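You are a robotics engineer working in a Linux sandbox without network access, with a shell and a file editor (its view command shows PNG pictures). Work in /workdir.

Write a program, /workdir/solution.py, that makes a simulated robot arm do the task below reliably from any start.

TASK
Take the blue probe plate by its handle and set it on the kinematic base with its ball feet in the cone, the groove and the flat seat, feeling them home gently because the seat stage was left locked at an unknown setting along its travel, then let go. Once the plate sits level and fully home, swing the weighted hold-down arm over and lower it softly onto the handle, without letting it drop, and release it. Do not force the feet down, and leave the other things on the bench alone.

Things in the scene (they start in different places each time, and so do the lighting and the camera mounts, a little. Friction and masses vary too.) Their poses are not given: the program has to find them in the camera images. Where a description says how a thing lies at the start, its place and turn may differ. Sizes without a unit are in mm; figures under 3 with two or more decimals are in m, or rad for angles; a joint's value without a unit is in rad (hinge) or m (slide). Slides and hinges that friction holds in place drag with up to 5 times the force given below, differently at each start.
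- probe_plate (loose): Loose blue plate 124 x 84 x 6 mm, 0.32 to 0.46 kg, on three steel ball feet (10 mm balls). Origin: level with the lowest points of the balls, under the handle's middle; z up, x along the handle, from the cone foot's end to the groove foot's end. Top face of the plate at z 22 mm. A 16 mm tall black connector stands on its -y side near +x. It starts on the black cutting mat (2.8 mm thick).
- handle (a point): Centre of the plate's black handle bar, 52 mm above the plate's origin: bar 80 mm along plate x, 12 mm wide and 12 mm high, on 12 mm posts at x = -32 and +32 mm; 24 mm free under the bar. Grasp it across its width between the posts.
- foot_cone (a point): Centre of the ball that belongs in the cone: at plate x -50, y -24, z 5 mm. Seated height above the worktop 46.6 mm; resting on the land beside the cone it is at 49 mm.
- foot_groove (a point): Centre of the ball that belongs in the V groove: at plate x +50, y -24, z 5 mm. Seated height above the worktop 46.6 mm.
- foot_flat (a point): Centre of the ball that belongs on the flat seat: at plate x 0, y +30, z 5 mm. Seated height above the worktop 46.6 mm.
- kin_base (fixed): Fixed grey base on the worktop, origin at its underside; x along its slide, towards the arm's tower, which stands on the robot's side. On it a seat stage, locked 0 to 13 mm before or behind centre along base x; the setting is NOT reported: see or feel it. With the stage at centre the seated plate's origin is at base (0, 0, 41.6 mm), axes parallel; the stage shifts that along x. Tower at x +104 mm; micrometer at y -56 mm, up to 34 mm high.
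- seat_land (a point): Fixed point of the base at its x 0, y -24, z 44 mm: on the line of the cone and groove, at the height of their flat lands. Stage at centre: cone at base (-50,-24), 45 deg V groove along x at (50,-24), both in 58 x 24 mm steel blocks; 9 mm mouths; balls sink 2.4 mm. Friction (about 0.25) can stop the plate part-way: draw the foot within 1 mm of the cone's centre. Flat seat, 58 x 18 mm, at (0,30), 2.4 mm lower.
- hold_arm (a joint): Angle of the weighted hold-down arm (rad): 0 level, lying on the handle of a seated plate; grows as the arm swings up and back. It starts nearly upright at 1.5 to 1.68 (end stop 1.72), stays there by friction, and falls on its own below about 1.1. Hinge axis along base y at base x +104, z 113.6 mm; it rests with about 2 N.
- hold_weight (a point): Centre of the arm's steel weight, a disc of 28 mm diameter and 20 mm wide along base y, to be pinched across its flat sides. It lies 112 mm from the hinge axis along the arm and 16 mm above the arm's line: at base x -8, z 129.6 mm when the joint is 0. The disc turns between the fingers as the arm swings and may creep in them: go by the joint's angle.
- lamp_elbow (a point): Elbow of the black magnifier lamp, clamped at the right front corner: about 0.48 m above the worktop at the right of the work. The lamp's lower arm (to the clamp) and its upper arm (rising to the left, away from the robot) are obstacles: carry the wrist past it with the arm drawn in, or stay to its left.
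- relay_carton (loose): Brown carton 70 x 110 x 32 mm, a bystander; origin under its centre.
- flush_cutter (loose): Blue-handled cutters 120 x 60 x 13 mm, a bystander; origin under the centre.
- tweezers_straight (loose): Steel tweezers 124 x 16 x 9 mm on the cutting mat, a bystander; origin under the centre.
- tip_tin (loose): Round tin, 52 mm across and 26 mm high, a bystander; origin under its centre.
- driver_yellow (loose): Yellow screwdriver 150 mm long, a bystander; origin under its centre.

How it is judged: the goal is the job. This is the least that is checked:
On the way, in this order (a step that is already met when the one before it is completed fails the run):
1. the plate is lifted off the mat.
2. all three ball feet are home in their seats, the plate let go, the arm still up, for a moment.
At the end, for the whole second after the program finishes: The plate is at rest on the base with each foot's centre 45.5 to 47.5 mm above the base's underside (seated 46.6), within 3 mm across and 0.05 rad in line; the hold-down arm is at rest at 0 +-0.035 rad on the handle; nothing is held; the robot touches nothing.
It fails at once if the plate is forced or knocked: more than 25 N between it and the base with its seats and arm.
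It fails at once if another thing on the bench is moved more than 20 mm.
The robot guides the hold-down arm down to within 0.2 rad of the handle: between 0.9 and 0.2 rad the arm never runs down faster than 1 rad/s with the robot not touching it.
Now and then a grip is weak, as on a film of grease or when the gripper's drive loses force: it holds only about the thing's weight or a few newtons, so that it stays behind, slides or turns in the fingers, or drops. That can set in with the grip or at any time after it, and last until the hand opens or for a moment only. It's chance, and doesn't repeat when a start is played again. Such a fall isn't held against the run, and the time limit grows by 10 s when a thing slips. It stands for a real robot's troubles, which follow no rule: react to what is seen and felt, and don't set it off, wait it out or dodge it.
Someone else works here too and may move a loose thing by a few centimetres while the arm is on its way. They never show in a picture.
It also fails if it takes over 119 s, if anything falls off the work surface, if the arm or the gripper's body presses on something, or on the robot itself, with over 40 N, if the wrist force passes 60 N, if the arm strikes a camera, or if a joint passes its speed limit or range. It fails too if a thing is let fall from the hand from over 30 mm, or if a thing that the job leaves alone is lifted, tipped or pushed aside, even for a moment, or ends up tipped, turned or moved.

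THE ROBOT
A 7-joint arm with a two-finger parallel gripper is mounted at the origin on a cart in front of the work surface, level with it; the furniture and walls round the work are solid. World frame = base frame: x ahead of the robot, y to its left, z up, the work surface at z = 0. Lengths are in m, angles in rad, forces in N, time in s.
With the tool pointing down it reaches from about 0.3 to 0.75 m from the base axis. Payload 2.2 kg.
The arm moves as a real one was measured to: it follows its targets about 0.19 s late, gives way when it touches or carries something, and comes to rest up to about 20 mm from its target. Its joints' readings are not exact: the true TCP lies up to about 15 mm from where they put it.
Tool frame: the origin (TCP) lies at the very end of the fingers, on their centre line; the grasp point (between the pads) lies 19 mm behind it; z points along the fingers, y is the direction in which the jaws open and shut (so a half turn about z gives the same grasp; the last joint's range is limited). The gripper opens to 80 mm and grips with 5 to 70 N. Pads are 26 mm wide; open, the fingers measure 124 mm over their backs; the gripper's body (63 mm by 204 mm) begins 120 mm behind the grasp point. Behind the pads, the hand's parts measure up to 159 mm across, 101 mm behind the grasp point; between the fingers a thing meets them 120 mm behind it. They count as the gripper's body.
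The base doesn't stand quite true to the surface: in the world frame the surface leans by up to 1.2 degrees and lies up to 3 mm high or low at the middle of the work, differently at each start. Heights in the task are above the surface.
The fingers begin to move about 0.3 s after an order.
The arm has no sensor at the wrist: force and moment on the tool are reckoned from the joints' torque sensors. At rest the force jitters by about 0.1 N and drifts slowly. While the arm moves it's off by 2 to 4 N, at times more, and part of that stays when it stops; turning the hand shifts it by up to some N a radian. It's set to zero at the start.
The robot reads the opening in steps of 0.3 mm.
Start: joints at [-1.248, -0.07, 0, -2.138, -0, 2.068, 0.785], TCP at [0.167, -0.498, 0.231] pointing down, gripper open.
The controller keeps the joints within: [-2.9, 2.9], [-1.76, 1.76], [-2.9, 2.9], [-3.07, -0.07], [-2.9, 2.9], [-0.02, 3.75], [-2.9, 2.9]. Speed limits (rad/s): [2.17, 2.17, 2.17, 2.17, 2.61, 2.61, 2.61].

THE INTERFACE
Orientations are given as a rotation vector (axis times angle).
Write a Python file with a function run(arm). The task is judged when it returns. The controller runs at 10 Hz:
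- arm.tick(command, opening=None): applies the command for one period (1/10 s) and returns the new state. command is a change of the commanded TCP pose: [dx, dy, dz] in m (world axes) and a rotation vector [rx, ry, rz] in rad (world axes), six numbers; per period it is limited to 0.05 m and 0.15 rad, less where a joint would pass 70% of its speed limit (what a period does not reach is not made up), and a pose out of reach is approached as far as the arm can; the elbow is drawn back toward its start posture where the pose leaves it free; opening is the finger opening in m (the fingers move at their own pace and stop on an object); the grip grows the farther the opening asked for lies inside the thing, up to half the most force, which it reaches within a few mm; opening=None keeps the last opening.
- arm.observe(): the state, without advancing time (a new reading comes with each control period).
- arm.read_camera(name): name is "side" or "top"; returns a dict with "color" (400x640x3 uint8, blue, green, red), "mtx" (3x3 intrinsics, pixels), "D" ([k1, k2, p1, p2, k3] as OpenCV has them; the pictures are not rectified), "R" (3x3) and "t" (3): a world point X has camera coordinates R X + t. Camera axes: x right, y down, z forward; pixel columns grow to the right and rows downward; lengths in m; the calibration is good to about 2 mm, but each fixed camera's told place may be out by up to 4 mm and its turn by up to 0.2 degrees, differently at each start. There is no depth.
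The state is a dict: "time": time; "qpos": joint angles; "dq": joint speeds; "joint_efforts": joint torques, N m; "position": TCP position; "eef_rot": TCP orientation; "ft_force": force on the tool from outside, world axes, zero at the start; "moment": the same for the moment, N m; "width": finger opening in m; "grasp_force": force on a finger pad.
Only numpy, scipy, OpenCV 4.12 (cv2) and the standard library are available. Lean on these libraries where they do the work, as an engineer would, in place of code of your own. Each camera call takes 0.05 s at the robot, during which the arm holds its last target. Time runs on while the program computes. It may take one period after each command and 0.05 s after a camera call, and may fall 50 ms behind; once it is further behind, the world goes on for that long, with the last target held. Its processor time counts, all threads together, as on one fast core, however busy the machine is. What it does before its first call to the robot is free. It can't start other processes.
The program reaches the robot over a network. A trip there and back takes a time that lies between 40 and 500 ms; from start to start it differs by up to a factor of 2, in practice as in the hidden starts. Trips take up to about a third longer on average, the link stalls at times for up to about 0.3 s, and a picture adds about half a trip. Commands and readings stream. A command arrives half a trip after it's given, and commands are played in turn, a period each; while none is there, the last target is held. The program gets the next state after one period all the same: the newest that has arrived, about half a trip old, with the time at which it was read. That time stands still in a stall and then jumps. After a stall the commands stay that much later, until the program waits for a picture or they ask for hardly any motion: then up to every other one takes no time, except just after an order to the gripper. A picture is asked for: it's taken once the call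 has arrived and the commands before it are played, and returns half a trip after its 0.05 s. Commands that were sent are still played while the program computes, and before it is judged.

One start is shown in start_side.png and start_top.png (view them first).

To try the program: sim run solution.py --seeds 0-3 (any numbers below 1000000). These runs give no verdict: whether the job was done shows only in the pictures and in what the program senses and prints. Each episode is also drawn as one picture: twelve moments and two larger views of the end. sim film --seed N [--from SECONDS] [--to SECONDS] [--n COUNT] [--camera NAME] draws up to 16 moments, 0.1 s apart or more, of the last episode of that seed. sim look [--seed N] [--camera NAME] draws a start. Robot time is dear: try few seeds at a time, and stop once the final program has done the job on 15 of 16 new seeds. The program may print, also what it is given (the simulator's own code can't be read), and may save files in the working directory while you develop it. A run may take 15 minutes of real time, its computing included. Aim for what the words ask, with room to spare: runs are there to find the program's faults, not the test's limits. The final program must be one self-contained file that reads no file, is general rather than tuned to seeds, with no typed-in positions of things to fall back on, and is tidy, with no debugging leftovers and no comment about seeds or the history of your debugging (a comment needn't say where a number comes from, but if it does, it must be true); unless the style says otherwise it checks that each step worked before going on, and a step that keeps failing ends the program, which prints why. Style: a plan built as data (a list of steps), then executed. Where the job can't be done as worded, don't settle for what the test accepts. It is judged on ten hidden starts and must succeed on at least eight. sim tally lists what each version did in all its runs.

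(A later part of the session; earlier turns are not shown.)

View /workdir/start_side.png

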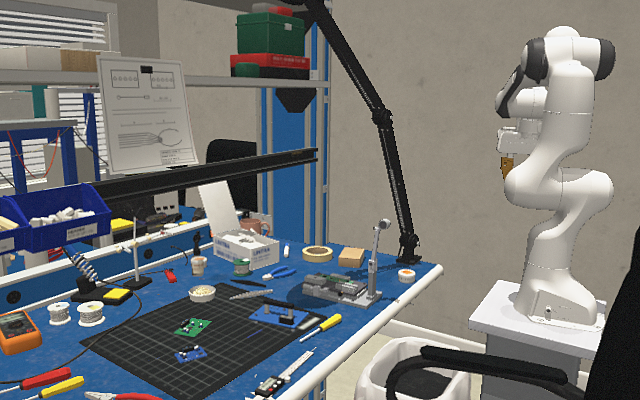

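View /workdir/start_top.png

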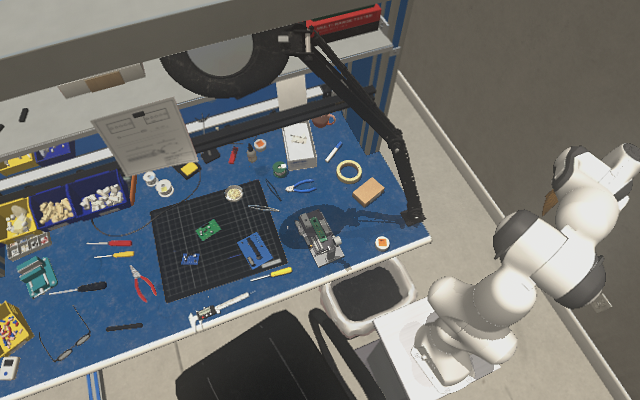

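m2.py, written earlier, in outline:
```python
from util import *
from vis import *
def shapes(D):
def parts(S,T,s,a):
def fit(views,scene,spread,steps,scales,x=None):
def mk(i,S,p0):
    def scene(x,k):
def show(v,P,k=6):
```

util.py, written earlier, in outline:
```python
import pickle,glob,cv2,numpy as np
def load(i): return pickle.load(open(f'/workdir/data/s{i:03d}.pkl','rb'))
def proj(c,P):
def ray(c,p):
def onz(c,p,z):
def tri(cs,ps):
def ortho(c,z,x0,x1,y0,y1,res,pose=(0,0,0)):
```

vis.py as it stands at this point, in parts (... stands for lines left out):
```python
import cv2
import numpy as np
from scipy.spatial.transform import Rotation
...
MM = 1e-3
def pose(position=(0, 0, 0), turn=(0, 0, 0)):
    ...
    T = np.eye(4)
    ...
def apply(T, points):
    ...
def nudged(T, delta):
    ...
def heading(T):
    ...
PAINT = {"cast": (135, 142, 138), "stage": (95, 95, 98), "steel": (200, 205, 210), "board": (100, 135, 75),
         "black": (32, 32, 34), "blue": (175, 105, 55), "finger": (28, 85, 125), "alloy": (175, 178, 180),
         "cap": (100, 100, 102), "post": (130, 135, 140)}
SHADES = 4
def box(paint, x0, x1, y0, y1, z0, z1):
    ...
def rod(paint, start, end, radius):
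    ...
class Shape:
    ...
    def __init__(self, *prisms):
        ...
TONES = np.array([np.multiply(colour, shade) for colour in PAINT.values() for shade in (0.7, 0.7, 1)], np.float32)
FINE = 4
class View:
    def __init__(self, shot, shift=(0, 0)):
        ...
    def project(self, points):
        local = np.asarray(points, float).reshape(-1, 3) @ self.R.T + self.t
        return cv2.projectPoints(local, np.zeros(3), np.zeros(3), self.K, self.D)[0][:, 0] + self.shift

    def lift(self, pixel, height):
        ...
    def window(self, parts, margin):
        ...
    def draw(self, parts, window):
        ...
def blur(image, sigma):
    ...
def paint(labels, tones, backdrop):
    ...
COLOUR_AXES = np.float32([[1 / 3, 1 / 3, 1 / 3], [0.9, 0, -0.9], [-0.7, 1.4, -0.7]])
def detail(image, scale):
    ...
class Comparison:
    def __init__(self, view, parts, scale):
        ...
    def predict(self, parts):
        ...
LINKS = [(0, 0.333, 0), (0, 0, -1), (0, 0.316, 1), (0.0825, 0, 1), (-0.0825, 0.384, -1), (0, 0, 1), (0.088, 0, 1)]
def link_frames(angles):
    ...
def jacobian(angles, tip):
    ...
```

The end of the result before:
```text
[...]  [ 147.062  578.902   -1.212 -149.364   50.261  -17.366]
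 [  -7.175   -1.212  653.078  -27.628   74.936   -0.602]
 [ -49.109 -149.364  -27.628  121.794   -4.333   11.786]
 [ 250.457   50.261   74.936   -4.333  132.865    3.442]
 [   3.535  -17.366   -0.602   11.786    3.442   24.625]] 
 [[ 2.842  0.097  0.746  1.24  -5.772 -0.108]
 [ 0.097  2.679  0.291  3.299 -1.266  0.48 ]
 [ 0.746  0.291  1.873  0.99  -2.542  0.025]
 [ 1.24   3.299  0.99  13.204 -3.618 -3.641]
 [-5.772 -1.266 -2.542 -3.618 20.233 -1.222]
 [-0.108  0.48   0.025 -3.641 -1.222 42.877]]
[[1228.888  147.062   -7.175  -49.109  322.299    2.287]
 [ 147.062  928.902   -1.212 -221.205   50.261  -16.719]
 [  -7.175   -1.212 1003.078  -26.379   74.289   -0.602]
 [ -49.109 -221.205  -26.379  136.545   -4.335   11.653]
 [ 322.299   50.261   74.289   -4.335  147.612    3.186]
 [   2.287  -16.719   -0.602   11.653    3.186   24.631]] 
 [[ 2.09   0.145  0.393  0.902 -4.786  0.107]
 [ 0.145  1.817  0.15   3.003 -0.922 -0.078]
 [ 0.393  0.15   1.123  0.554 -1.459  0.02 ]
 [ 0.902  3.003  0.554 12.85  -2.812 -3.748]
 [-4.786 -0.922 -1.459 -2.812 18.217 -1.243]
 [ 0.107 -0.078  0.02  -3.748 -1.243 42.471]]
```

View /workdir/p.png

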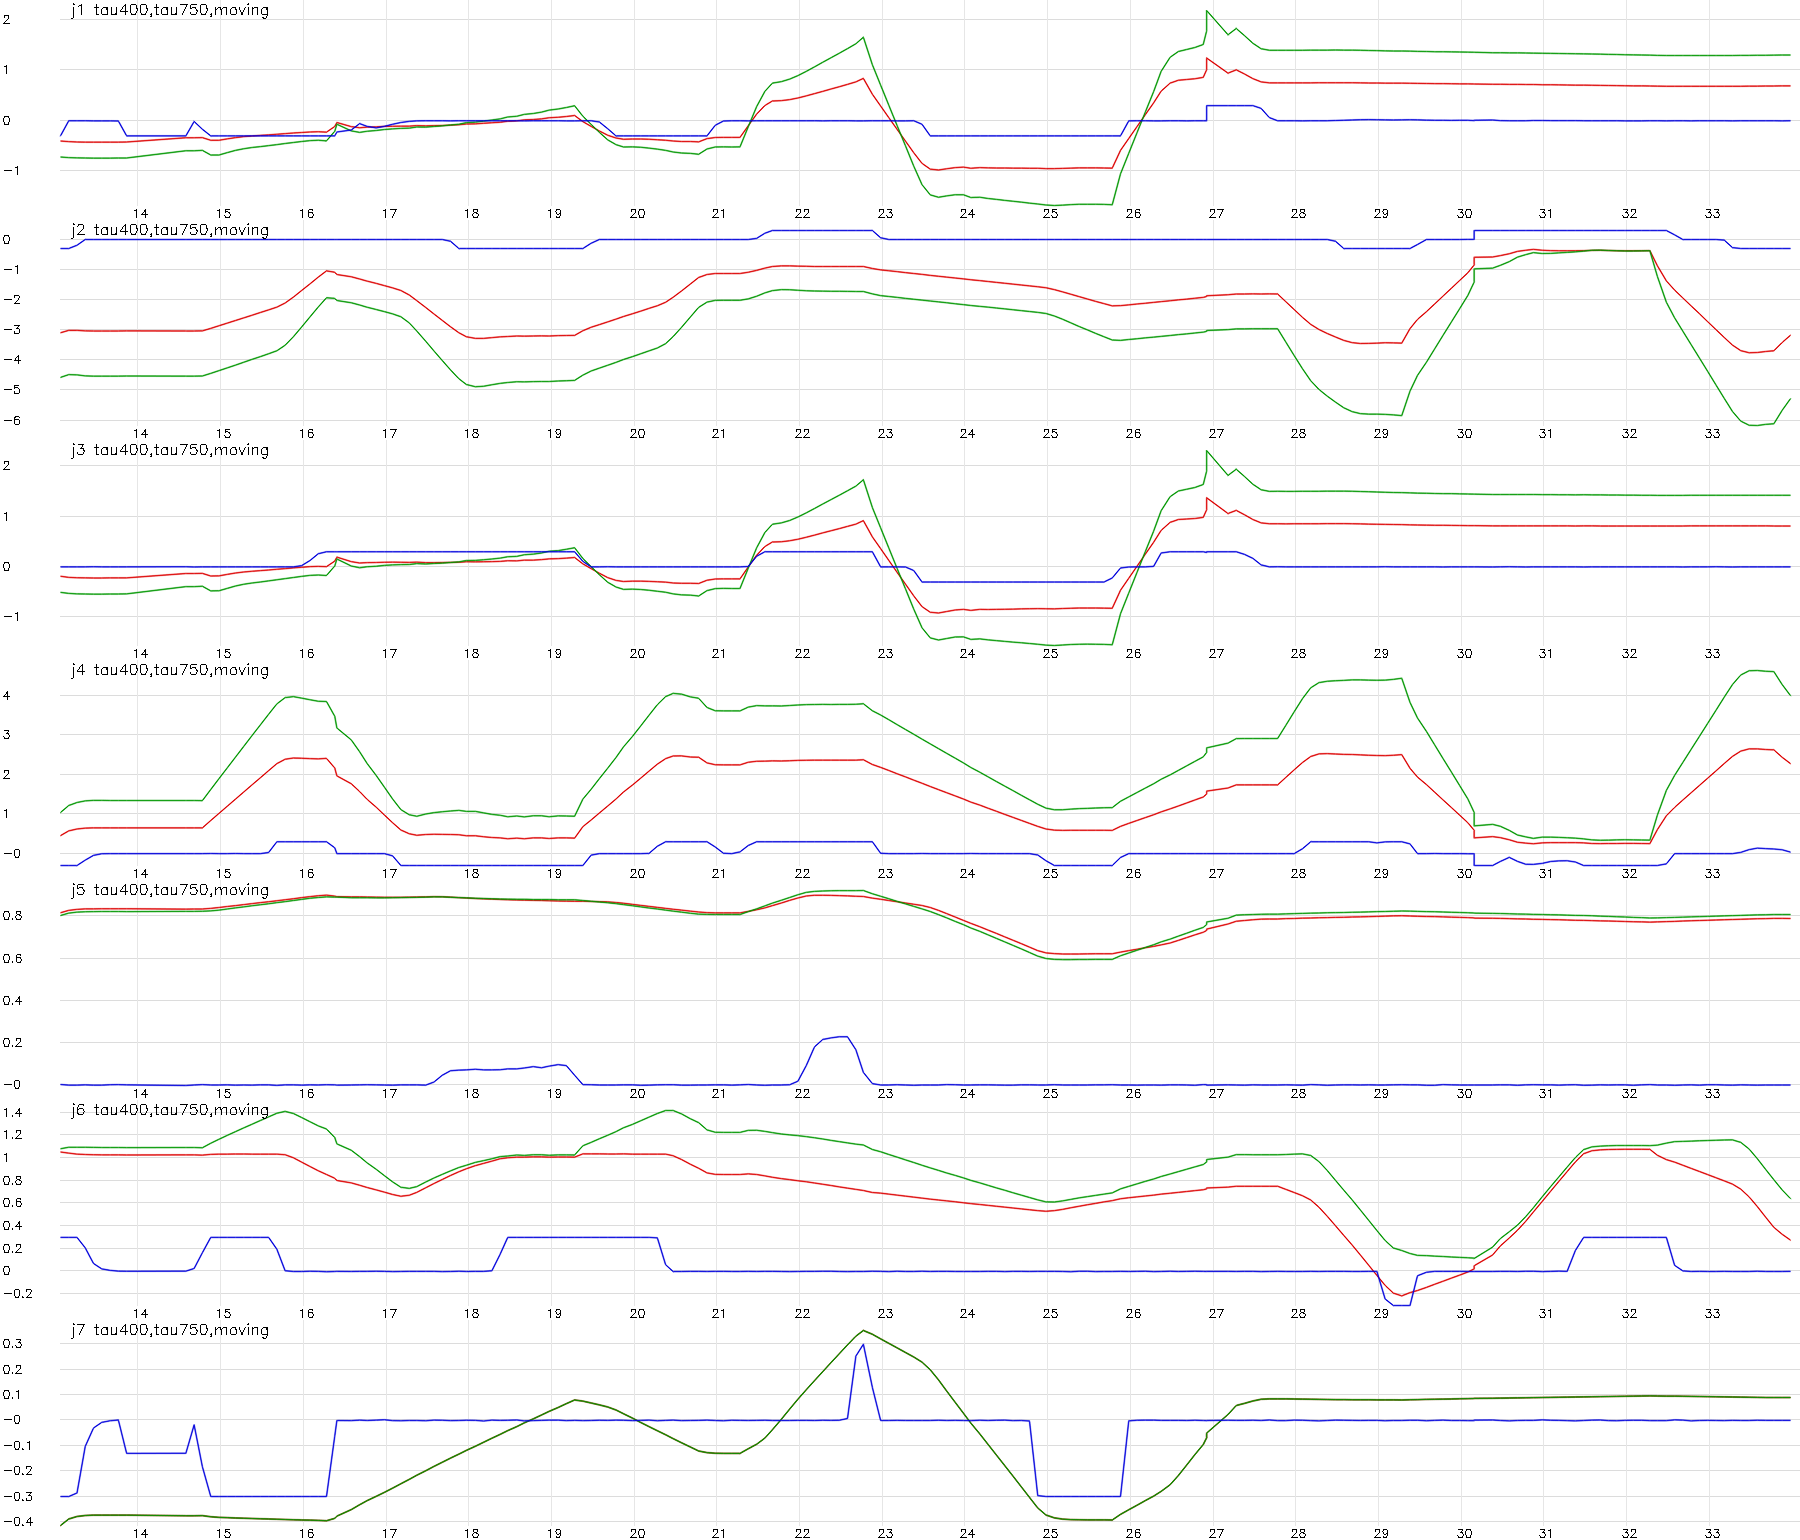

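```bash
cd /workdir; cat >> vis.py <<'E'


def refine(views, scene, spread, steps, scales, start=None):
    x = np.zeros(len(spread)) if start is None else np.array(start, float)
    for scale in scales:
        normal = np.diag(1 / np.square(spread))
        pull, agreement = -normal @ x, []
        for view in views:
            check = Comparison(view, scene(x, view), scale)
            drawn = check.predict(scene(x, view))
            miss = check.seen - drawn
            slopes = np.stack([(check.predict(scene(x + d, view)) - check.predict(scene(x - d, view))).ravel() / (2 * d.sum())
                               for d in np.diag(steps) * scale])
            weights = np.repeat(1 / (0.07 ** 2 + np.sum(miss ** 2, axis=1)) / scale ** 2, 3)
            normal += slopes * weights @ slopes.T
            pull += slopes * weights @ miss.ravel()
            agreement.append(np.sum(check.seen * drawn) / (np.linalg.norm(check.seen) * np.linalg.norm(drawn) + 1e-6))
        x = x + np.linalg.solve(normal, pull)
    return x, agreement


BENCH, MAT = (125, 82, 45), (45, 45, 45)


def search(views, build, centre, reach, rises, turns, backdrops, step=0.003):
    """Best match of build(T) over a grid of places and turns round the pose centre."""
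    span = np.arange(-reach, reach + step / 2, step)
    shifts = np.stack(np.meshgrid(span, span, rises), -1).reshape(-1, 3)
    seen, moves = [], []
    for view in views:
        seen.append(detail(view.image, 1.5) * view.clear[..., None])
        moves.append(view.project(centre[:3, 3] + shifts) - view.project(centre[:3, 3]))
    best = (-np.inf, centre)
    for turn in turns:
        parts, total = build(nudged(centre, np.r_[0, 0, 0, 0, 0, turn])), 0
        for view, picture, move in zip(views, seen, moves):
            window = view.window(parts, 4)
            labels = view.draw(parts, window)
            corners = np.round(move + (window[1].start, window[0].start)).astype(int)
            size = np.array(labels.shape[::-1]) // FINE
            corners = np.clip(corners, 0, picture.shape[1::-1] - size)
            (left, top), (right, bottom) = corners.min(0), corners.max(0) + size
            match = np.max([cv2.matchTemplate(picture[top:bottom, left:right], detail(paint(labels, TONES, np.float32(colour))[0], 1.5), cv2.TM_CCORR_NORMED) for colour in backdrops], axis=0)
            total = total + match[corners[:, 1] - top, corners[:, 0] - left]
        i = np.argmax(total)
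        if total[i] > best[0]:
            best = (total[i], nudged(centre, np.r_[shifts[i], 0, 0, turn]))
    return best[1], best[0] / len(views)
E
python3 - <<'E'
import re
s=open('vis.py').read()
s=s.replace('''        local = np.asarray(points, float).reshape(-1, 3) @ self.R.T + self.t
        return cv2.projectPoints(local, np.zeros(3), np.zeros(3), self.K, self.D)[0][:, 0] + self.shift
''','''        local = np.asarray(points, float).reshape(-1, 3) @ self.R.T + self.t
        return cv2.projectPoints(local, np.zeros(3), np.zeros(3), self.K, self.D)[0][:, 0] + self.shift
''')
open('vis.py','w').write(s)
E
cat > m4.py <<'E'
from m2 import show,sheet
from util import *
from vis import *
import time,m3
from multiprocessing import Pool
np.set_printoptions(suppress=True,linewidth=200)
D=dict(cx0=24,cx1=52,cy0=-37,cy1=-27,ci=1.5,pr=6,a=62,b=42,z0=16,hl=40,hw=6,hz0=46,hz1=58,sr=3)
def plate(D):
    globals().update(D)
    return Shape(box('blue',-a,a,-b,b,z0,22),*[rod('black',(x,y,22),(x,y,23),sr) for x,y in((-50,-24),(0,30))],rod('post',(-32,0,22),(-32,0,46),pr),rod('post',(32,0,22),(32,0,46),pr),box('black',-hl,hl,-hw,hw,hz0,hz1),
      box('black',cx0,cx1,cy0,cy1,22,38),box('post',cx0+ci,cx1-ci,cy0+ci,cy1-ci,38,38.5))
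X=np.load('X2.npy');sp=np.array([.02,.02,.01,.03,.03,.2]);st=np.array([.001]*3+[.015]*3)
def vw(i):
    d=load(i);return [View(d['side'],X[i,8:10]),View(d['top'],X[i,10:12])]
def first(i):
    views=vw(i);S=plate(D);t=time.process_time()
    T,s1=search(views[1:],lambda T:[(S,T)],pose((.55,.25,0),(0,0,np.pi)),.33,[0],np.arange(-1.5,1.6,.2),[MAT],.005);t1=time.process_time()
    T,s2=search(views,lambda T:[(S,T)],T,.03,[-.008,0,.008],np.arange(-.2,.21,.1),[MAT,BENCH]);t2=time.process_time()
    x,ag=refine(views,lambda x,v:[(S,nudged(T,x))],sp,st,[2,2,1.4,1,1,1]);T=nudged(T,x)
    print(i,round(s1,2),round(s2,2),np.round(ag,2),T[:3,3].round(4),np.round(heading(T)%(2*np.pi)-np.pi,2),(T[:2,2]*1e3).round(0),(X[i,[4,3]]*[1e3,-1e3]).round(0),np.round([t1-t,t2-t1,time.process_time()-t2],2),flush=True)
    return T
def work(a):
    i,D,T=a;views=vw(i);S=plate(D)
    x,ag=refine(views,lambda x,v:[(S,nudged(T,x))],sp,st,[1]);T=nudged(T,x);H=0;g=0
    alt=[(plate({**D,k:D[k]+.8}),plate({**D,k:D[k]-.8})) for k in D]
    for v in views:
        c=Comparison(v,[(S,T)],1);r=c.seen-c.predict([(S,T)])
        J=[(c.predict([(S,nudged(T,d))])-c.predict([(S,nudged(T,-d))]))/(2*d.sum()) for d in np.diag(st)]+[(c.predict([(a,T)])-c.predict([(b,T)]))/1.6 for a,b in alt]
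        J=np.stack(J,-1);w=1/(.07**2+(r**2).sum(1));Jw=(J*w[:,None,None]).reshape(-1,J.shape[-1]);H=H+Jw.T@J.reshape(Jw.shape);g=g+Jw.T@r.ravel()
    n=6;A=H[:n,:n]+np.diag(1/sp**2);B=H[:n,n:]
    return T,ag,H[n:,n:]-B.T@np.linalg.solve(A,B),g[n:]-B.T@np.linalg.solve(A,g[:n])
if __name__=='__main__':
    with Pool(4) as p:
        Ts=p.map(first,range(20))
        for it in range(10):
            R=p.map(work,[(i,D,Ts[i]) for i in range(20)]);Ts=[r[0] for r in R]
            d=np.linalg.solve(sum(r[2] for r in R)+np.eye(len(D))*.3,sum(r[3] for r in R))
            D={k:D[k]+np.clip(1.5*e,-2,2) for k,e in zip(D,d)};print(np.mean([r[1] for r in R],0),np.abs(d).max())
    print({k:round(float(v),1) for k,v in D.items()});S=plate(D)
    print(np.c_[np.array([T[:2,2] for T in Ts])*1e3,X[:,[4,3]]*[1e3,-1e3]].round(0).T)
    sheet([show(v,[(S,Ts[i])],7) for i in(0,1,6,10,12) for v in vw(i)],2)
E
OMP_NUM_THREADS=1 python3 m4.py
```

View /workdir/v.png

```text
6 0.52 0.55 [0.68 0.87] [0.533  0.4089 0.0006] 0.37 [ 6. 16.] [14. -5.] [0.12 0.03 0.06]
0 0.7 0.68 [0.85 0.86] [0.5416 0.4363 0.0038] -0.5 [ 25. -19.] [ 3. -8.] [0.14 0.03 0.06]
2 0.56 0.55 [0.82 0.83] [0.5366 0.4108 0.002 ] -0.55 [ 18. -16.] [ -9. -14.] [0.14 0.03 0.06]
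4 0.64 0.63 [0.79 0.85] [ 0.5398  0.398  -0.0002] 0.01 [33. 19.] [15.  5.] [0.17 0.03 0.06]
3 0.57 0.66 [0.79 0.86] [0.5449 0.4048 0.0017] 0.03 [-1. 12.] [-18.  -3.] [0.14 0.03 0.06]
7 0.6 0.65 [0.79 0.87] [0.5263 0.4274 0.0048] -0.33 [ 12. -17.] [ -7. -18.] [0.17 0.03 0.06]
1 0.53 0.52 [0.77 0.82] [0.5179 0.4049 0.0031] 0.09 [27.  1.] [17.  2.] [0.17 0.03 0.06]
5 0.76 0.69 [0.75 0.89] [0.514  0.4211 0.0014] -0.5 [12. -0.] [  2. -13.] [0.14 0.03 0.06]
8 0.6 0.61 [0.83 0.87] [0.5326 0.3974 0.0007] -0.32 [35. 19.] [11.  6.] [0.14 0.03 0.06]
12 0.54 0.59 [0.78 0.85] [ 0.5221  0.4161 -0.0006] 0.11 [-4. 10.] [-8.  9.] [0.13 0.04 0.06]
14 0.64 0.7 [0.78 0.85] [ 0.5072  0.4356 -0.0009] -0.4 [18. 17.] [-7. 10.] [0.14 0.03 0.06]
10 0.69 0.69 [0.8  0.88] [0.5135 0.414  0.0017] -0.22 [37. 23.] [ 17. -10.] [0.17 0.03 0.06]
9 0.67 0.67 [0.8  0.88] [ 0.5214  0.4317 -0.006 ] -0.3 [24.  6.] [16.  8.] [0.12 0.03 0.06]
15 0.62 0.64 [0.77 0.86] [0.5281 0.433  0.0028] 0.37 [ 7. 10.] [ -6. -12.] [0.14 0.03 0.06]
13 0.65 0.61 [0.76 0.87] [0.5181 0.404  0.0033] 0.21 [24.  7.] [15. -4.] [0.16 0.03 0.06]
11 0.65 0.65 [0.77 0.87] [ 0.56    0.4154 -0.004 ] -0.1 [13. 13.] [-5.  4.] [0.14 0.03 0.06]
16 0.64 0.59 [0.77 0.82] [0.5373 0.4002 0.0063] -0.03 [9. 2.] [ 1. 11.] [0.14 0.03 0.06]
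18 0.59 0.65 [0.81 0.88] [0.5194 0.4061 0.0012] 0.23 [-2. 15.] [-12.  -4.] [0.13 0.03 0.06]
19 0.61 0.59 [0.75 0.89] [0.5311 0.4006 0.0024] -0.13 [ 6. 21.] [-12.  -9.] [0.14 0.03 0.06]
17 0.54 0.52 [0.78 0.82] [0.5137 0.4218 0.0087] 0.15 [  3. -31.] [ -1. -11.] [0.17 0.03 0.06]
[0.78728116 0.8592309 ] 1.6559428195635733
[0.8527371  0.88294566] 1.3770953477112808
[0.88313246 0.8899434 ] 0.29966116339469706
[0.891197  0.8923688] 0.10053127747368683
[0.8939435 0.8929359] 0.04856947858786799
[0.8947322  0.89309835] 0.029263228082389084
[0.8965359  0.89393663] 0.01859707663928451
[0.89715195 0.89382297] 0.04450678778585364
[0.89537066 0.8939537 ] 0.08095704968653854
[0.8957922 0.8936839] 0.03919648303862878
{'cx0': 19.8, 'cx1': 52.1, 'cy0': -36.8, 'cy1': -25.8, 'ci': 1.0, 'pr': 6.2, 'a': 61.2, 'b': 41.0, 'z0': 18.0, 'hl': 38.9, 'hw': 5.4, 'hz0': 47.0, 'hz1': 56.1, 'sr': 2.9}
[[ 15.  17.   1. -16.  23.  11.  10.  -0.  15.  14.  19.  -4. -10.  14.  -2.  -8.  -0.  -4. -14.  -6.]
 [ -0.  26.  -5.  10.  18.  -7.   7. -14.  12.  11.  16.  12.  30.   9.  21.  14.  10.  -9.  15.  18.]
 [  3.  17.  -9. -18.  15.   2.  14.  -7.  11.  16.  17.  -5.  -8.  15.  -7.  -6.   1.  -1. -12. -12.]
 [ -8.   2. -14.  -3.   5. -13.  -5. -18.   6.   8. -10.   4.   9.  -4.  10. -12.  11. -11.  -4.  -9.]]
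```

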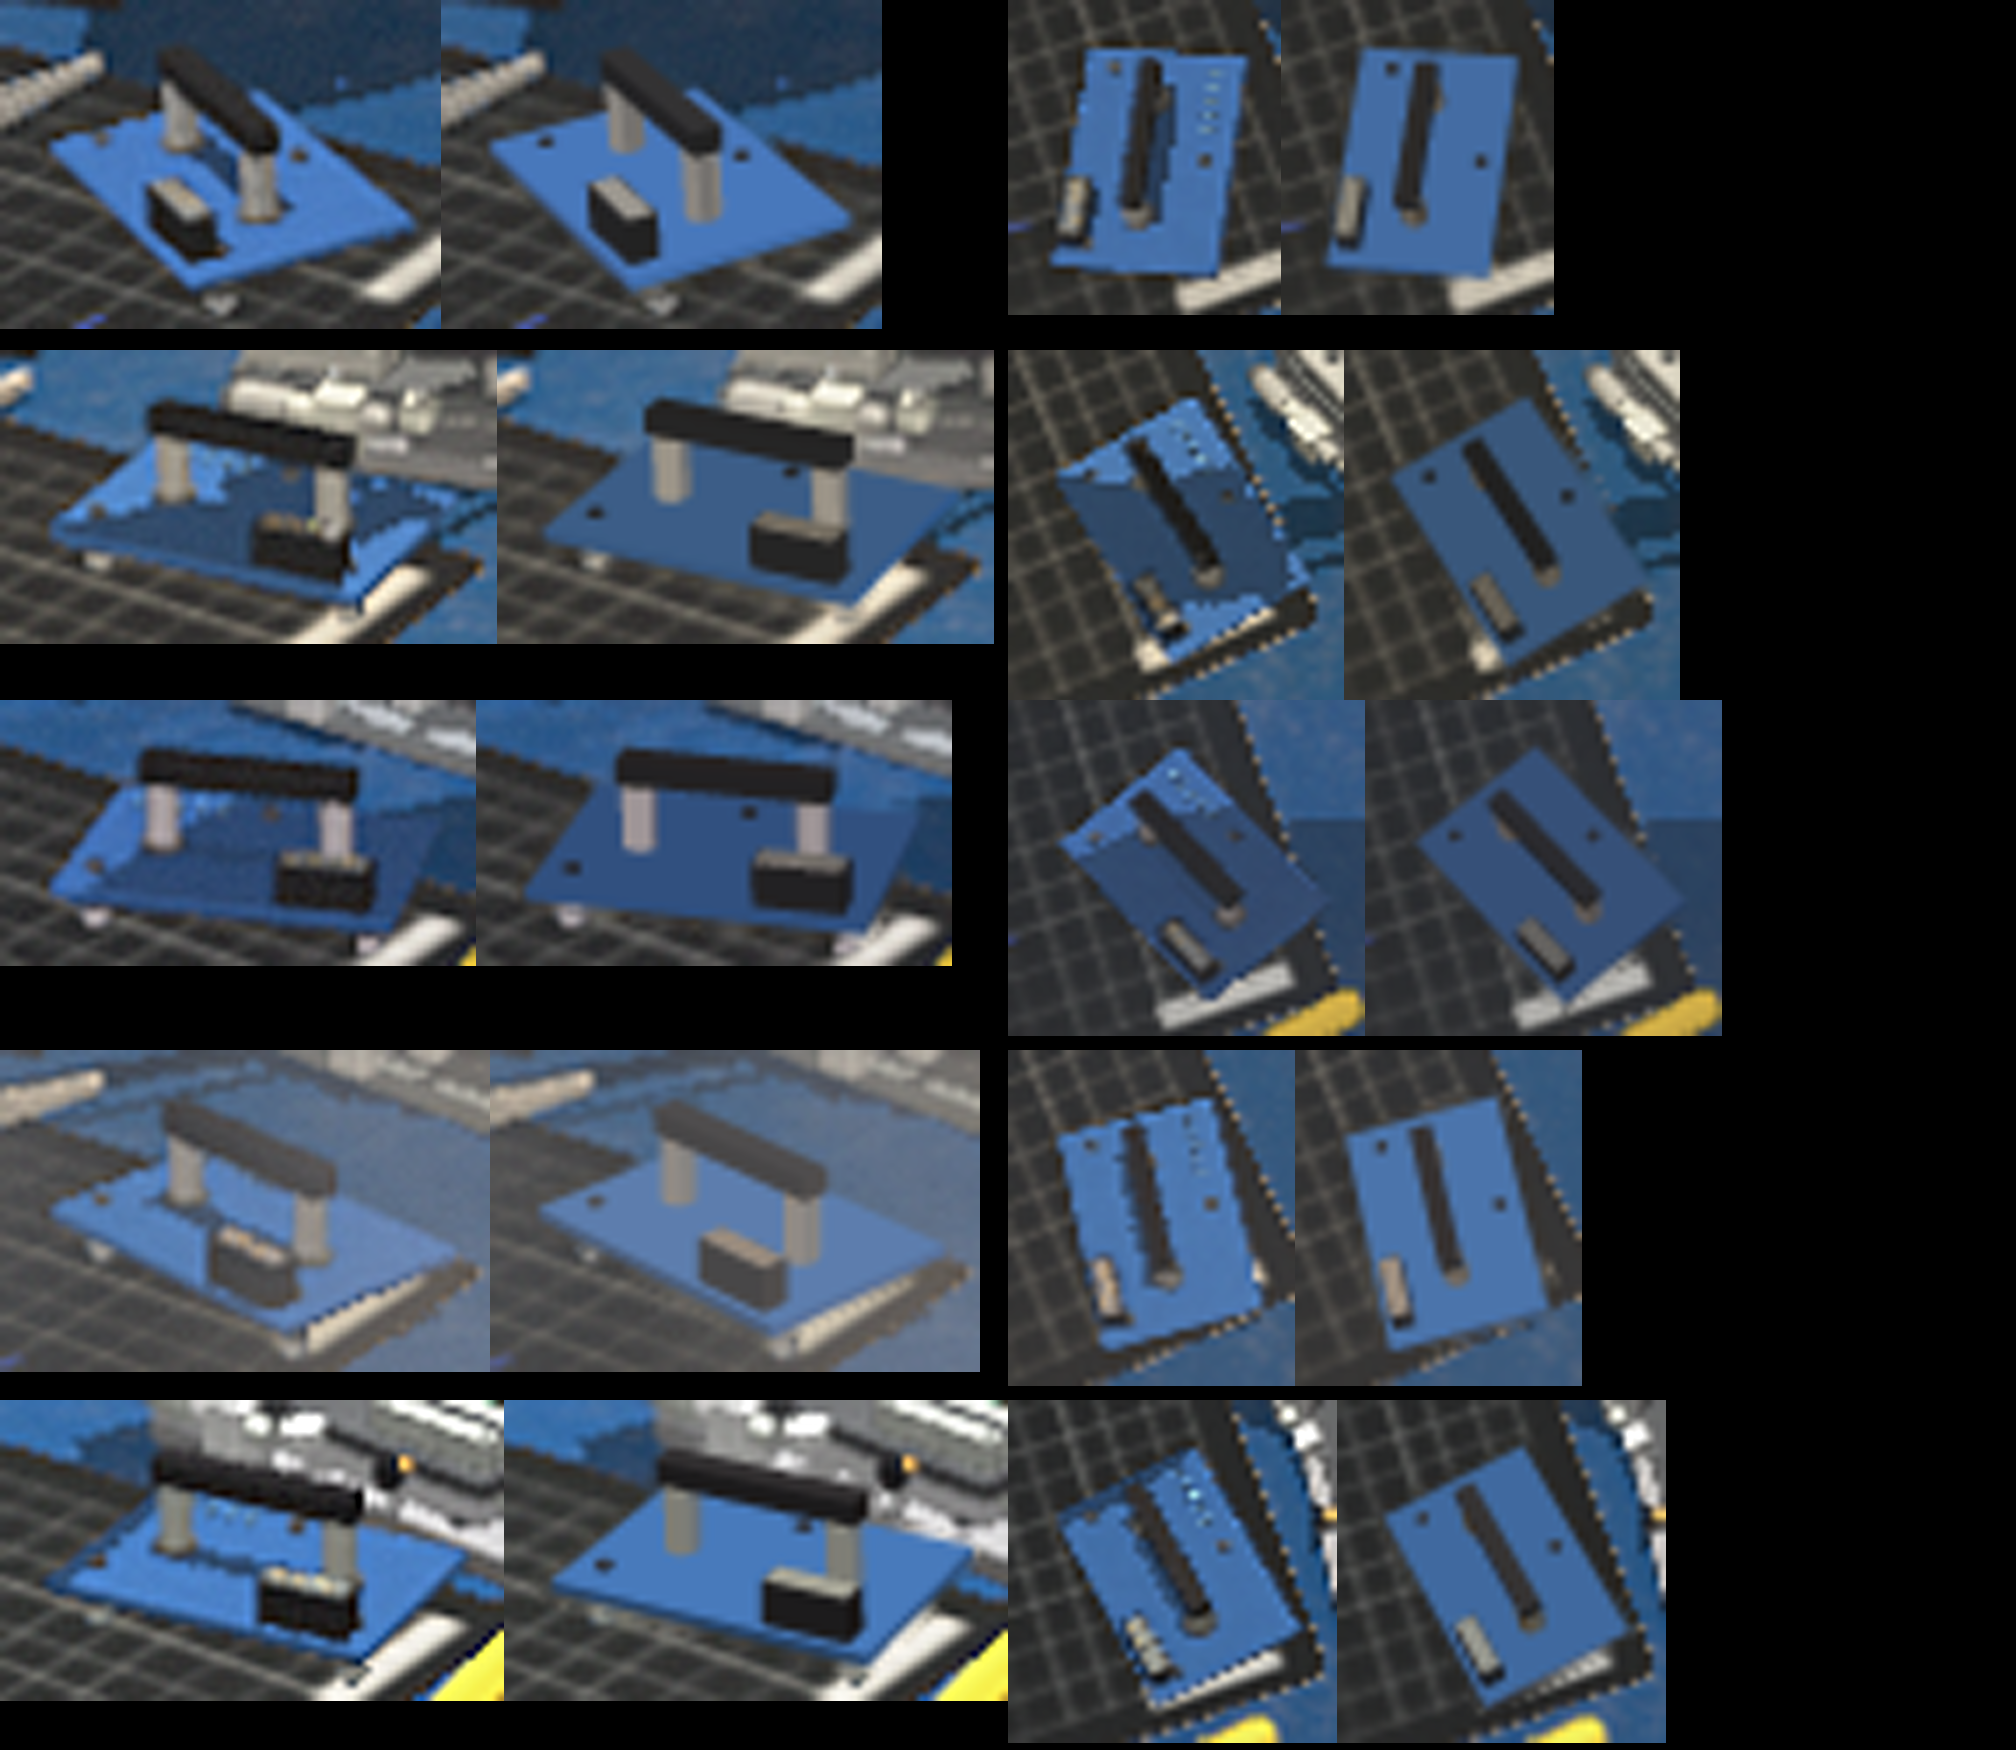

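```bash
cd /workdir; cat > m5.py <<'E'
from m2 import show,sheet
from util import *
from vis import *
np.set_printoptions(suppress=True,linewidth=200)
D=dict(w0=8,w1=12,w2=13,t0=4,t1=24,t2=30,z1=55,z2=108)
def finger(D,s):
    globals().update(D)
    ring=lambda w,t,z:[(-w,0,z),(w,0,z),(w,s*t,z),(-w,s*t,z)]
    return Shape(('finger',ring(w0,t0,0),ring(w1,t1,z1)),('finger',ring(w1,t1,z1),ring(w2,t2,z2)))
def fingers(F,T,w): return [(F[0],T@pose((0,w/2,0))),(F[1],T@pose((0,-w/2,0)))]
BALLS=[(4,(0,.08,0),.055),(4,(0,.085,-.06),.04),(4,(0,.075,-.12),.035),(4,(0,.05,-.18),.05),(4,(0,0,-.25),.06),(5,(0,0,0),.06),(6,(0,0,0),.05),(6,(0,0,.08),.05)]
def views(p,sh):
    V=[View(p['side'],sh[:2]),View(p['top'],sh[2:])];F=link_frames(p['s']['qpos']);T=hand(p)
    for v in V:
        for P,r in [(apply(F[k],c),r) for k,c,r in BALLS]+[(apply(T,(0,y,.165)),.035) for y in np.linspace(-.08,.08,7)]:
            u=v.project(P)[0];cv2.circle(v.clear,tuple(np.int32(u+.5)),int(1+(r+.003)*v.K[0,0]/(v.R@P+v.t)[2]),0,-1)
    return V
def hand(p): return pose(p['s']['position'],p['s']['eef_rot'])@pose(turn=(0,np.pi,0))
sp=np.array([.008,.008,.008,.015,.015,.015]);st=np.array([.001]*3+[.015]*3)
def work(a):
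    p,sh,D,x=a;V=views(p,sh);F=finger(D,1),finger(D,-1);T=hand(p);wd=p['s']['width']
    x,ag=refine(V,lambda x,v:fingers(F,nudged(T,x),wd),sp,st,[1,1],x);H=0;g=0
    alt=[[(finger({**D,k:D[k]+e},1),finger({**D,k:D[k]+e},-1)) for e in(.8,-.8)] for k in D]
    for v in V:
        P=lambda F,x:fingers(F,nudged(T,x),wd)
        c=Comparison(v,P(F,x),1);r=c.seen-c.predict(P(F,x))
        J=[(c.predict(P(F,x+d))-c.predict(P(F,x-d)))/(2*d.sum()) for d in np.diag(st)]+[(c.predict(P(a,x))-c.predict(P(b,x)))/1.6 for a,b in alt]
        J=np.stack(J,-1);w=1/(.07**2+(r**2).sum(1));Jw=(J*w[:,None,None]).reshape(-1,J.shape[-1]);H=H+Jw.T@J.reshape(Jw.shape);g=g+Jw.T@r.ravel()
    n=6;A=H[:n,:n]+np.diag(1/sp**2);B=H[:n,n:]
    return x,ag,H[n:,n:]-B.T@np.linalg.solve(A,B),g[n:]-B.T@np.linalg.solve(A,g[:n]-x/sp**2)
if __name__=='__main__':
    L,pics=pickle.load(open('data/e1.pkl','rb'));sh=np.load('X2.npy')[0,8:];xs=[]
    for p in pics:
        F=finger(D,1),finger(D,-1);V=views(p,sh)
        x,ag=refine(V,lambda x,v:fingers(F,nudged(hand(p),x),p['s']['width']),sp,st,[4,4,3,3,2,2,1.4,1]);xs.append(x);print((x*1e3).round(1),ag)
    for it in range(16):
        R=[work((p,sh,D,x)) for p,x in zip(pics,xs)];xs=[r[0] for r in R]
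        d=np.linalg.solve(sum(r[2] for r in R)+np.eye(len(D))*.1,sum(r[3] for r in R));D={k:D[k]+np.clip(1.5*e,-2,2) for k,e in zip(D,d)}
    print({k:round(float(v),1) for k,v in D.items()});F=finger(D,1),finger(D,-1)
    for r in R:print((r[0]*1e3).round(1),r[1])
    sheet([show(v,fingers(F,nudged(hand(p),x),p['s']['width']),6) for p,x in zip(pics,xs) for v in views(p,sh)],4)
E
OMP_NUM_THREADS=1 python3 m5.py
```

View /workdir/v.png

```text
[-8.7  6.5 -2.3  2.4  4.8 29.4] [np.float32(0.7916263), np.float32(0.7285176)]
[-17.9  17.1   1.2   9.9  21.7  22.8] [np.float32(0.7645815), np.float32(0.55800146)]
[-11.5  13.2  -0.3  -7.4  47.   26.5] [np.float32(0.7717148), np.float32(0.0)]
[ -8.4  16.5   0.8   4.6   8.8 -37.4] [np.float32(0.80014974), np.float32(0.7670938)]
[ -7.5  11.    2.3  -6.8   2.2 -33.1] [np.float32(0.59619546), np.float32(0.8089139)]
{'w0': 13.4, 'w1': 12.9, 'w2': 12.3, 't0': 2.1, 't1': 28.1, 't2': 40.1, 'z1': 55.5, 'z2': 121.3}
[-7.8  2.6 -8.8 15.8 39.5 14.3] [np.float32(0.8685128), np.float32(0.74584275)]
[-21.9  21.2   0.4   6.2  30.7   9.5] [np.float32(0.8577592), np.float32(0.6472746)]
[-16.3  13.7  -3.8  12.6  34.4   7.8] [np.float32(0.7828287), np.float32(0.6692961)]
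[-9.4 10.2 -4.4 30.1 31.4 -4.7] [np.float32(0.82829565), np.float32(0.7679766)]
[-6.3  5.  -5.9 14.1 31.9  6.2] [np.float32(0.87043136), np.float32(0.85467476)]
```

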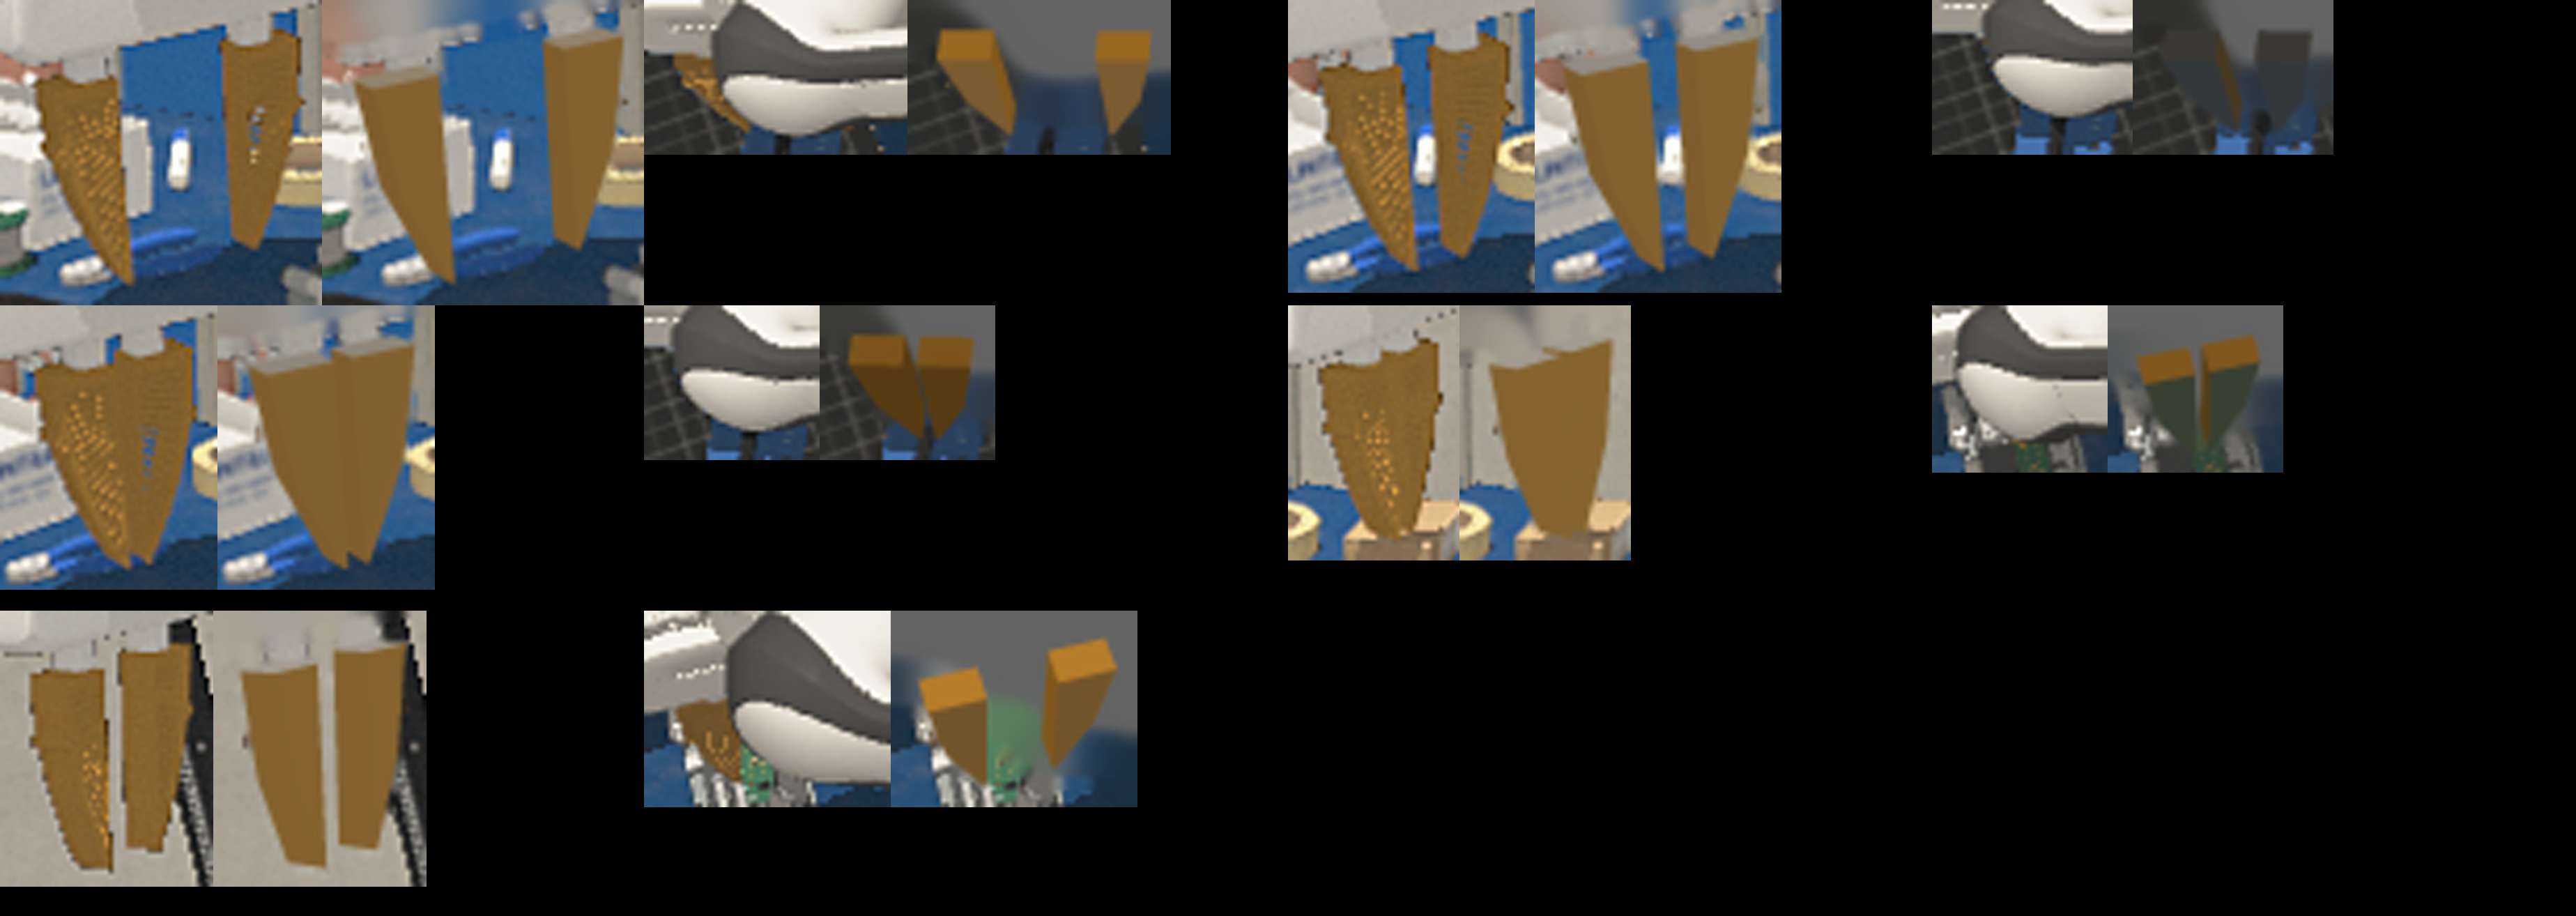

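```bash
cd /workdir; cat > ctl.py <<'E'
from vis import *
from scipy.ndimage import uniform_filter1d
from scipy.spatial.transform import Slerp
PERIOD = 0.1
FLIP = pose(turn=(0, np.pi, 0))
JOINT_STIFFNESS = np.diag([40.0, 30, 50, 25, 35, 25, 10])
FLANGE_STIFFNESS = np.diag([400.0, 400, 400, 15, 15, 15])
JOINT_FRICTION = np.array([0.6, 1.2, 0.5, 1.0, 0.6, 0.6, 0.37])
P=dict(gain=1.5,comp=.7,eps=.002,lead=.6)

def gap(goal, T):
    return np.r_[goal[:3, 3] - T[:3, 3], Rotation.from_matrix(goal[:3, :3] @ T[:3, :3].T).as_rotvec()]

class Robot:
    def __init__(self, arm):
        self.arm = arm
        self.state = arm.observe()
        self.goal = self.sent = self.expected = self.hand
        self.trim = np.zeros(6)
        self.delay = 2
        self.goals = [self.goal] * 8

    @property
    def hand(self):
        return pose(self.state["position"], self.state["eef_rot"]) @ FLIP

    def tick(self, goal, opening=None):
        angles = self.state["qpos"]
        J = jacobian(angles, self.hand[:3, 3])
        flange = jacobian(angles, apply(link_frames(angles)[6], (0, 0, 0.107)))
        give = J @ np.linalg.inv(JOINT_STIFFNESS + flange.T @ FLANGE_STIFFNESS @ flange)
        step = gap(goal, self.goal)
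        error = gap(self.expected, self.hand)
        calm = 1 / (1 + (np.linalg.norm(step * (1, 1, 1, .3, .3, .3)) / 0.003) ** 2 + (np.linalg.norm(gap(goal, self.expected)[:3]) / 0.012) ** 2)
        self.trim += P['gain'] * PERIOD * calm * error
        wanted = np.linalg.pinv(J) @ (calm * error + P['lead'] / PERIOD * step)
        command = nudged(goal, self.trim + give @ (P['comp'] * JOINT_FRICTION * np.tanh(wanted / P['eps'])))
        self.state = self.arm.tick(gap(command, self.sent), opening)
        self.sent, self.goal = command, goal
        self.goals = self.goals[1:] + [goal]
        self.expected = nudged(self.expected, 0.5 * gap(self.goals[-1 - self.delay], self.expected))
E
cat > fake.py <<'E'
from ctl import *
import ctl
class Fake:
    def __init__(s,seed):
        r=np.random.default_rng(seed);s.q=np.array([.54,.36,.03,-1.84,-.03,2.17,1.74]);s.qd=s.q.copy();s.t=0
        s.f=JOINT_FRICTION*r.uniform(.65,1.4,7);s.b=np.array([0,2,0,-1.4,-.3,-.4,0])*r.uniform(.5,1.5,7);s.n=r.integers(1,4);s.h=[s.st()]*5;s.T=s.tcp(s.q)
    def tcp(s,q):return link_frames(q)[6]@pose((0,0,.3123),(0,0,-.785))
    def st(s):
        T=s.tcp(s.q);return dict(qpos=s.q.copy(),position=T[:3,3],eef_rot=Rotation.from_matrix(T[:3,:3]).as_rotvec(),time=s.t)
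    def observe(s):return s.h[-1-s.n]
    def tick(s,c,o=None):
        s.T=nudged(s.T,c)
        for _ in range(2):
            T=s.tcp(s.qd);s.qd=s.qd+np.linalg.pinv(jacobian(s.qd,T[:3,3]))@gap(s.T,T)
        J=jacobian(s.q,apply(link_frames(s.q)[6],(0,0,.107)));K=JOINT_STIFFNESS+J.T@FLANGE_STIFFNESS@J;D=1.2*(np.diag([4,6,5,5,3,2,1.])+J.T@np.diag([37,37,37,2,2,2])@J);v=np.zeros(7)
        for _ in range(5):
            tau=K@(s.qd-s.q)+s.b
            for it in range(6):
                for j in range(7):
                    u=tau[j]-D[j]@v+D[j,j]*v[j];v[j]=np.sign(u)*max(abs(u)-s.f[j],0)/D[j,j]
            s.q=s.q+.02*v
        s.t+=.1;s.h.append(s.st());return s.observe()
def trial(a):
    ctl.P.update(a);E=[]
    for seed in range(8):
        R=Robot(Fake(seed));rng=np.random.default_rng(seed);e=[]
        def go(d,n,w):
            T=R.goal
            for k in range(1,n+1):u=k/n;R.tick(nudged(T,d*u*u*(3-2*u)))
            for k in range(w):R.tick(R.goal);e.append(gap(R.goal,R.hand))
        go(np.array([-.04,-.22,0,0,0,.3]),25,30);go(np.r_[rng.normal(0,.004,2),-.015,rng.normal(0,.015,3)],10,30)
        E.append(e)
    E=np.array(E)*1e3;f=lambda s:np.sqrt((E[...,s]**2).sum(-1).mean(0))[[9,14,19,29,39,44,49,59]].round(1)
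    return a,f(slice(0,3)),f(slice(3,6))
if __name__=='__main__':
    from multiprocessing import Pool
    A=[dict(gain=g,comp=c,eps=e,lead=l) for g in(.8,1.5) for c,e,l in((0,1,0),(.5,.002,.6),(.7,.002,.6),(.7,.005,.6),(.9,.005,.6),(.9,.01,.6),(.7,.005,.2),(.7,.005,2))]
    for r in Pool(4).map(trial,A):print(*r)
E
OMP_NUM_THREADS=1 python3 fake.py
```

```text
{'gain': 0.8, 'comp': 0, 'eps': 1, 'lead': 0} [5.  2.8 1.5 0.5 4.8 4.3 3.6 2.2] [16.2  8.9  4.8  1.5  7.9  6.1  4.6  3.1]
{'gain': 0.8, 'comp': 0.5, 'eps': 0.002, 'lead': 0.6} [4.6 2.5 1.5 0.8 3.4 2.6 2.  1.6] [11.2  6.4  4.2  2.6  5.1  2.8  1.9  1.8]
{'gain': 0.8, 'comp': 0.7, 'eps': 0.002, 'lead': 0.6} [4.4 2.6 1.6 1.  2.4 1.9 1.5 1.2] [9.6 5.8 4.  2.6 3.7 2.4 2.  1.9]
{'gain': 0.8, 'comp': 0.7, 'eps': 0.005, 'lead': 0.6} [4.4 2.7 1.9 1.1 2.9 2.4 2.  1.6] [10.4  7.   5.3  3.6  4.8  3.3  3.   2.6]
{'gain': 0.8, 'comp': 0.9, 'eps': 0.005, 'lead': 0.6} [4.2 2.8 2.1 1.2 2.5 2.1 1.8 1.5] [9.1 6.4 5.1 3.6 4.4 3.7 3.5 3.1]
{'gain': 0.8, 'comp': 0.9, 'eps': 0.01, 'lead': 0.6} [4.3 2.8 2.  1.1 2.8 2.3 2.1 1.7] [10.7  7.9  6.2  4.1  6.   4.6  3.9  3.2]
{'gain': 0.8, 'comp': 0.7, 'eps': 0.005, 'lead': 0.2} [4.4 2.7 1.9 1.2 2.6 2.  1.7 1.2] [10.3  7.   5.3  3.5  4.6  3.   2.6  1.9]
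{'gain': 0.8, 'comp': 0.7, 'eps': 0.005, 'lead': 2} [4.3 2.6 1.8 1.1 3.  2.4 2.1 1.7] [10.4  7.1  5.4  3.6  5.3  3.8  3.4  3.2]
{'gain': 1.5, 'comp': 0, 'eps': 1, 'lead': 0} [2.  0.8 0.8 0.8 3.5 2.7 2.  1.5] [5.2 3.  3.2 3.1 5.2 3.  3.6 4.8]
{'gain': 1.5, 'comp': 0.5, 'eps': 0.002, 'lead': 0.6} [1.8 0.8 0.6 0.4 2.3 1.9 1.3 0.9] [3.8 1.8 1.6 1.3 2.3 2.3 2.2 2.1]
{'gain': 1.5, 'comp': 0.7, 'eps': 0.002, 'lead': 0.6} [1.8 0.7 0.5 0.4 1.7 1.4 1.3 0.7] [3.6 2.2 1.9 1.4 2.5 2.5 2.3 1.5]
{'gain': 1.5, 'comp': 0.7, 'eps': 0.005, 'lead': 0.6} [1.9 1.1 0.6 0.3 2.5 1.8 1.5 0.9] [4.3 2.8 2.2 1.5 2.7 2.6 2.5 2.1]
{'gain': 1.5, 'comp': 0.9, 'eps': 0.005, 'lead': 0.6} [2.  0.9 0.6 0.4 1.8 1.6 1.4 0.9] [4.  2.9 2.6 1.9 3.3 3.2 2.8 1.8]
{'gain': 1.5, 'comp': 0.9, 'eps': 0.01, 'lead': 0.6} [2.1 1.1 0.7 0.4 2.5 2.  1.7 1.2] [5.3 3.8 3.  1.7 4.3 4.  3.5 2.3]
{'gain': 1.5, 'comp': 0.7, 'eps': 0.005, 'lead': 0.2} [1.9 1.1 0.6 0.3 1.7 1.3 1.2 0.9] [4.  2.8 2.2 1.4 2.5 1.8 1.7 1.3]
{'gain': 1.5, 'comp': 0.7, 'eps': 0.005, 'lead': 2} [1.9 1.  0.6 0.3 2.5 1.7 1.4 0.7] [4.4 2.9 2.4 1.6 3.9 3.6 3.4 2.3]
```

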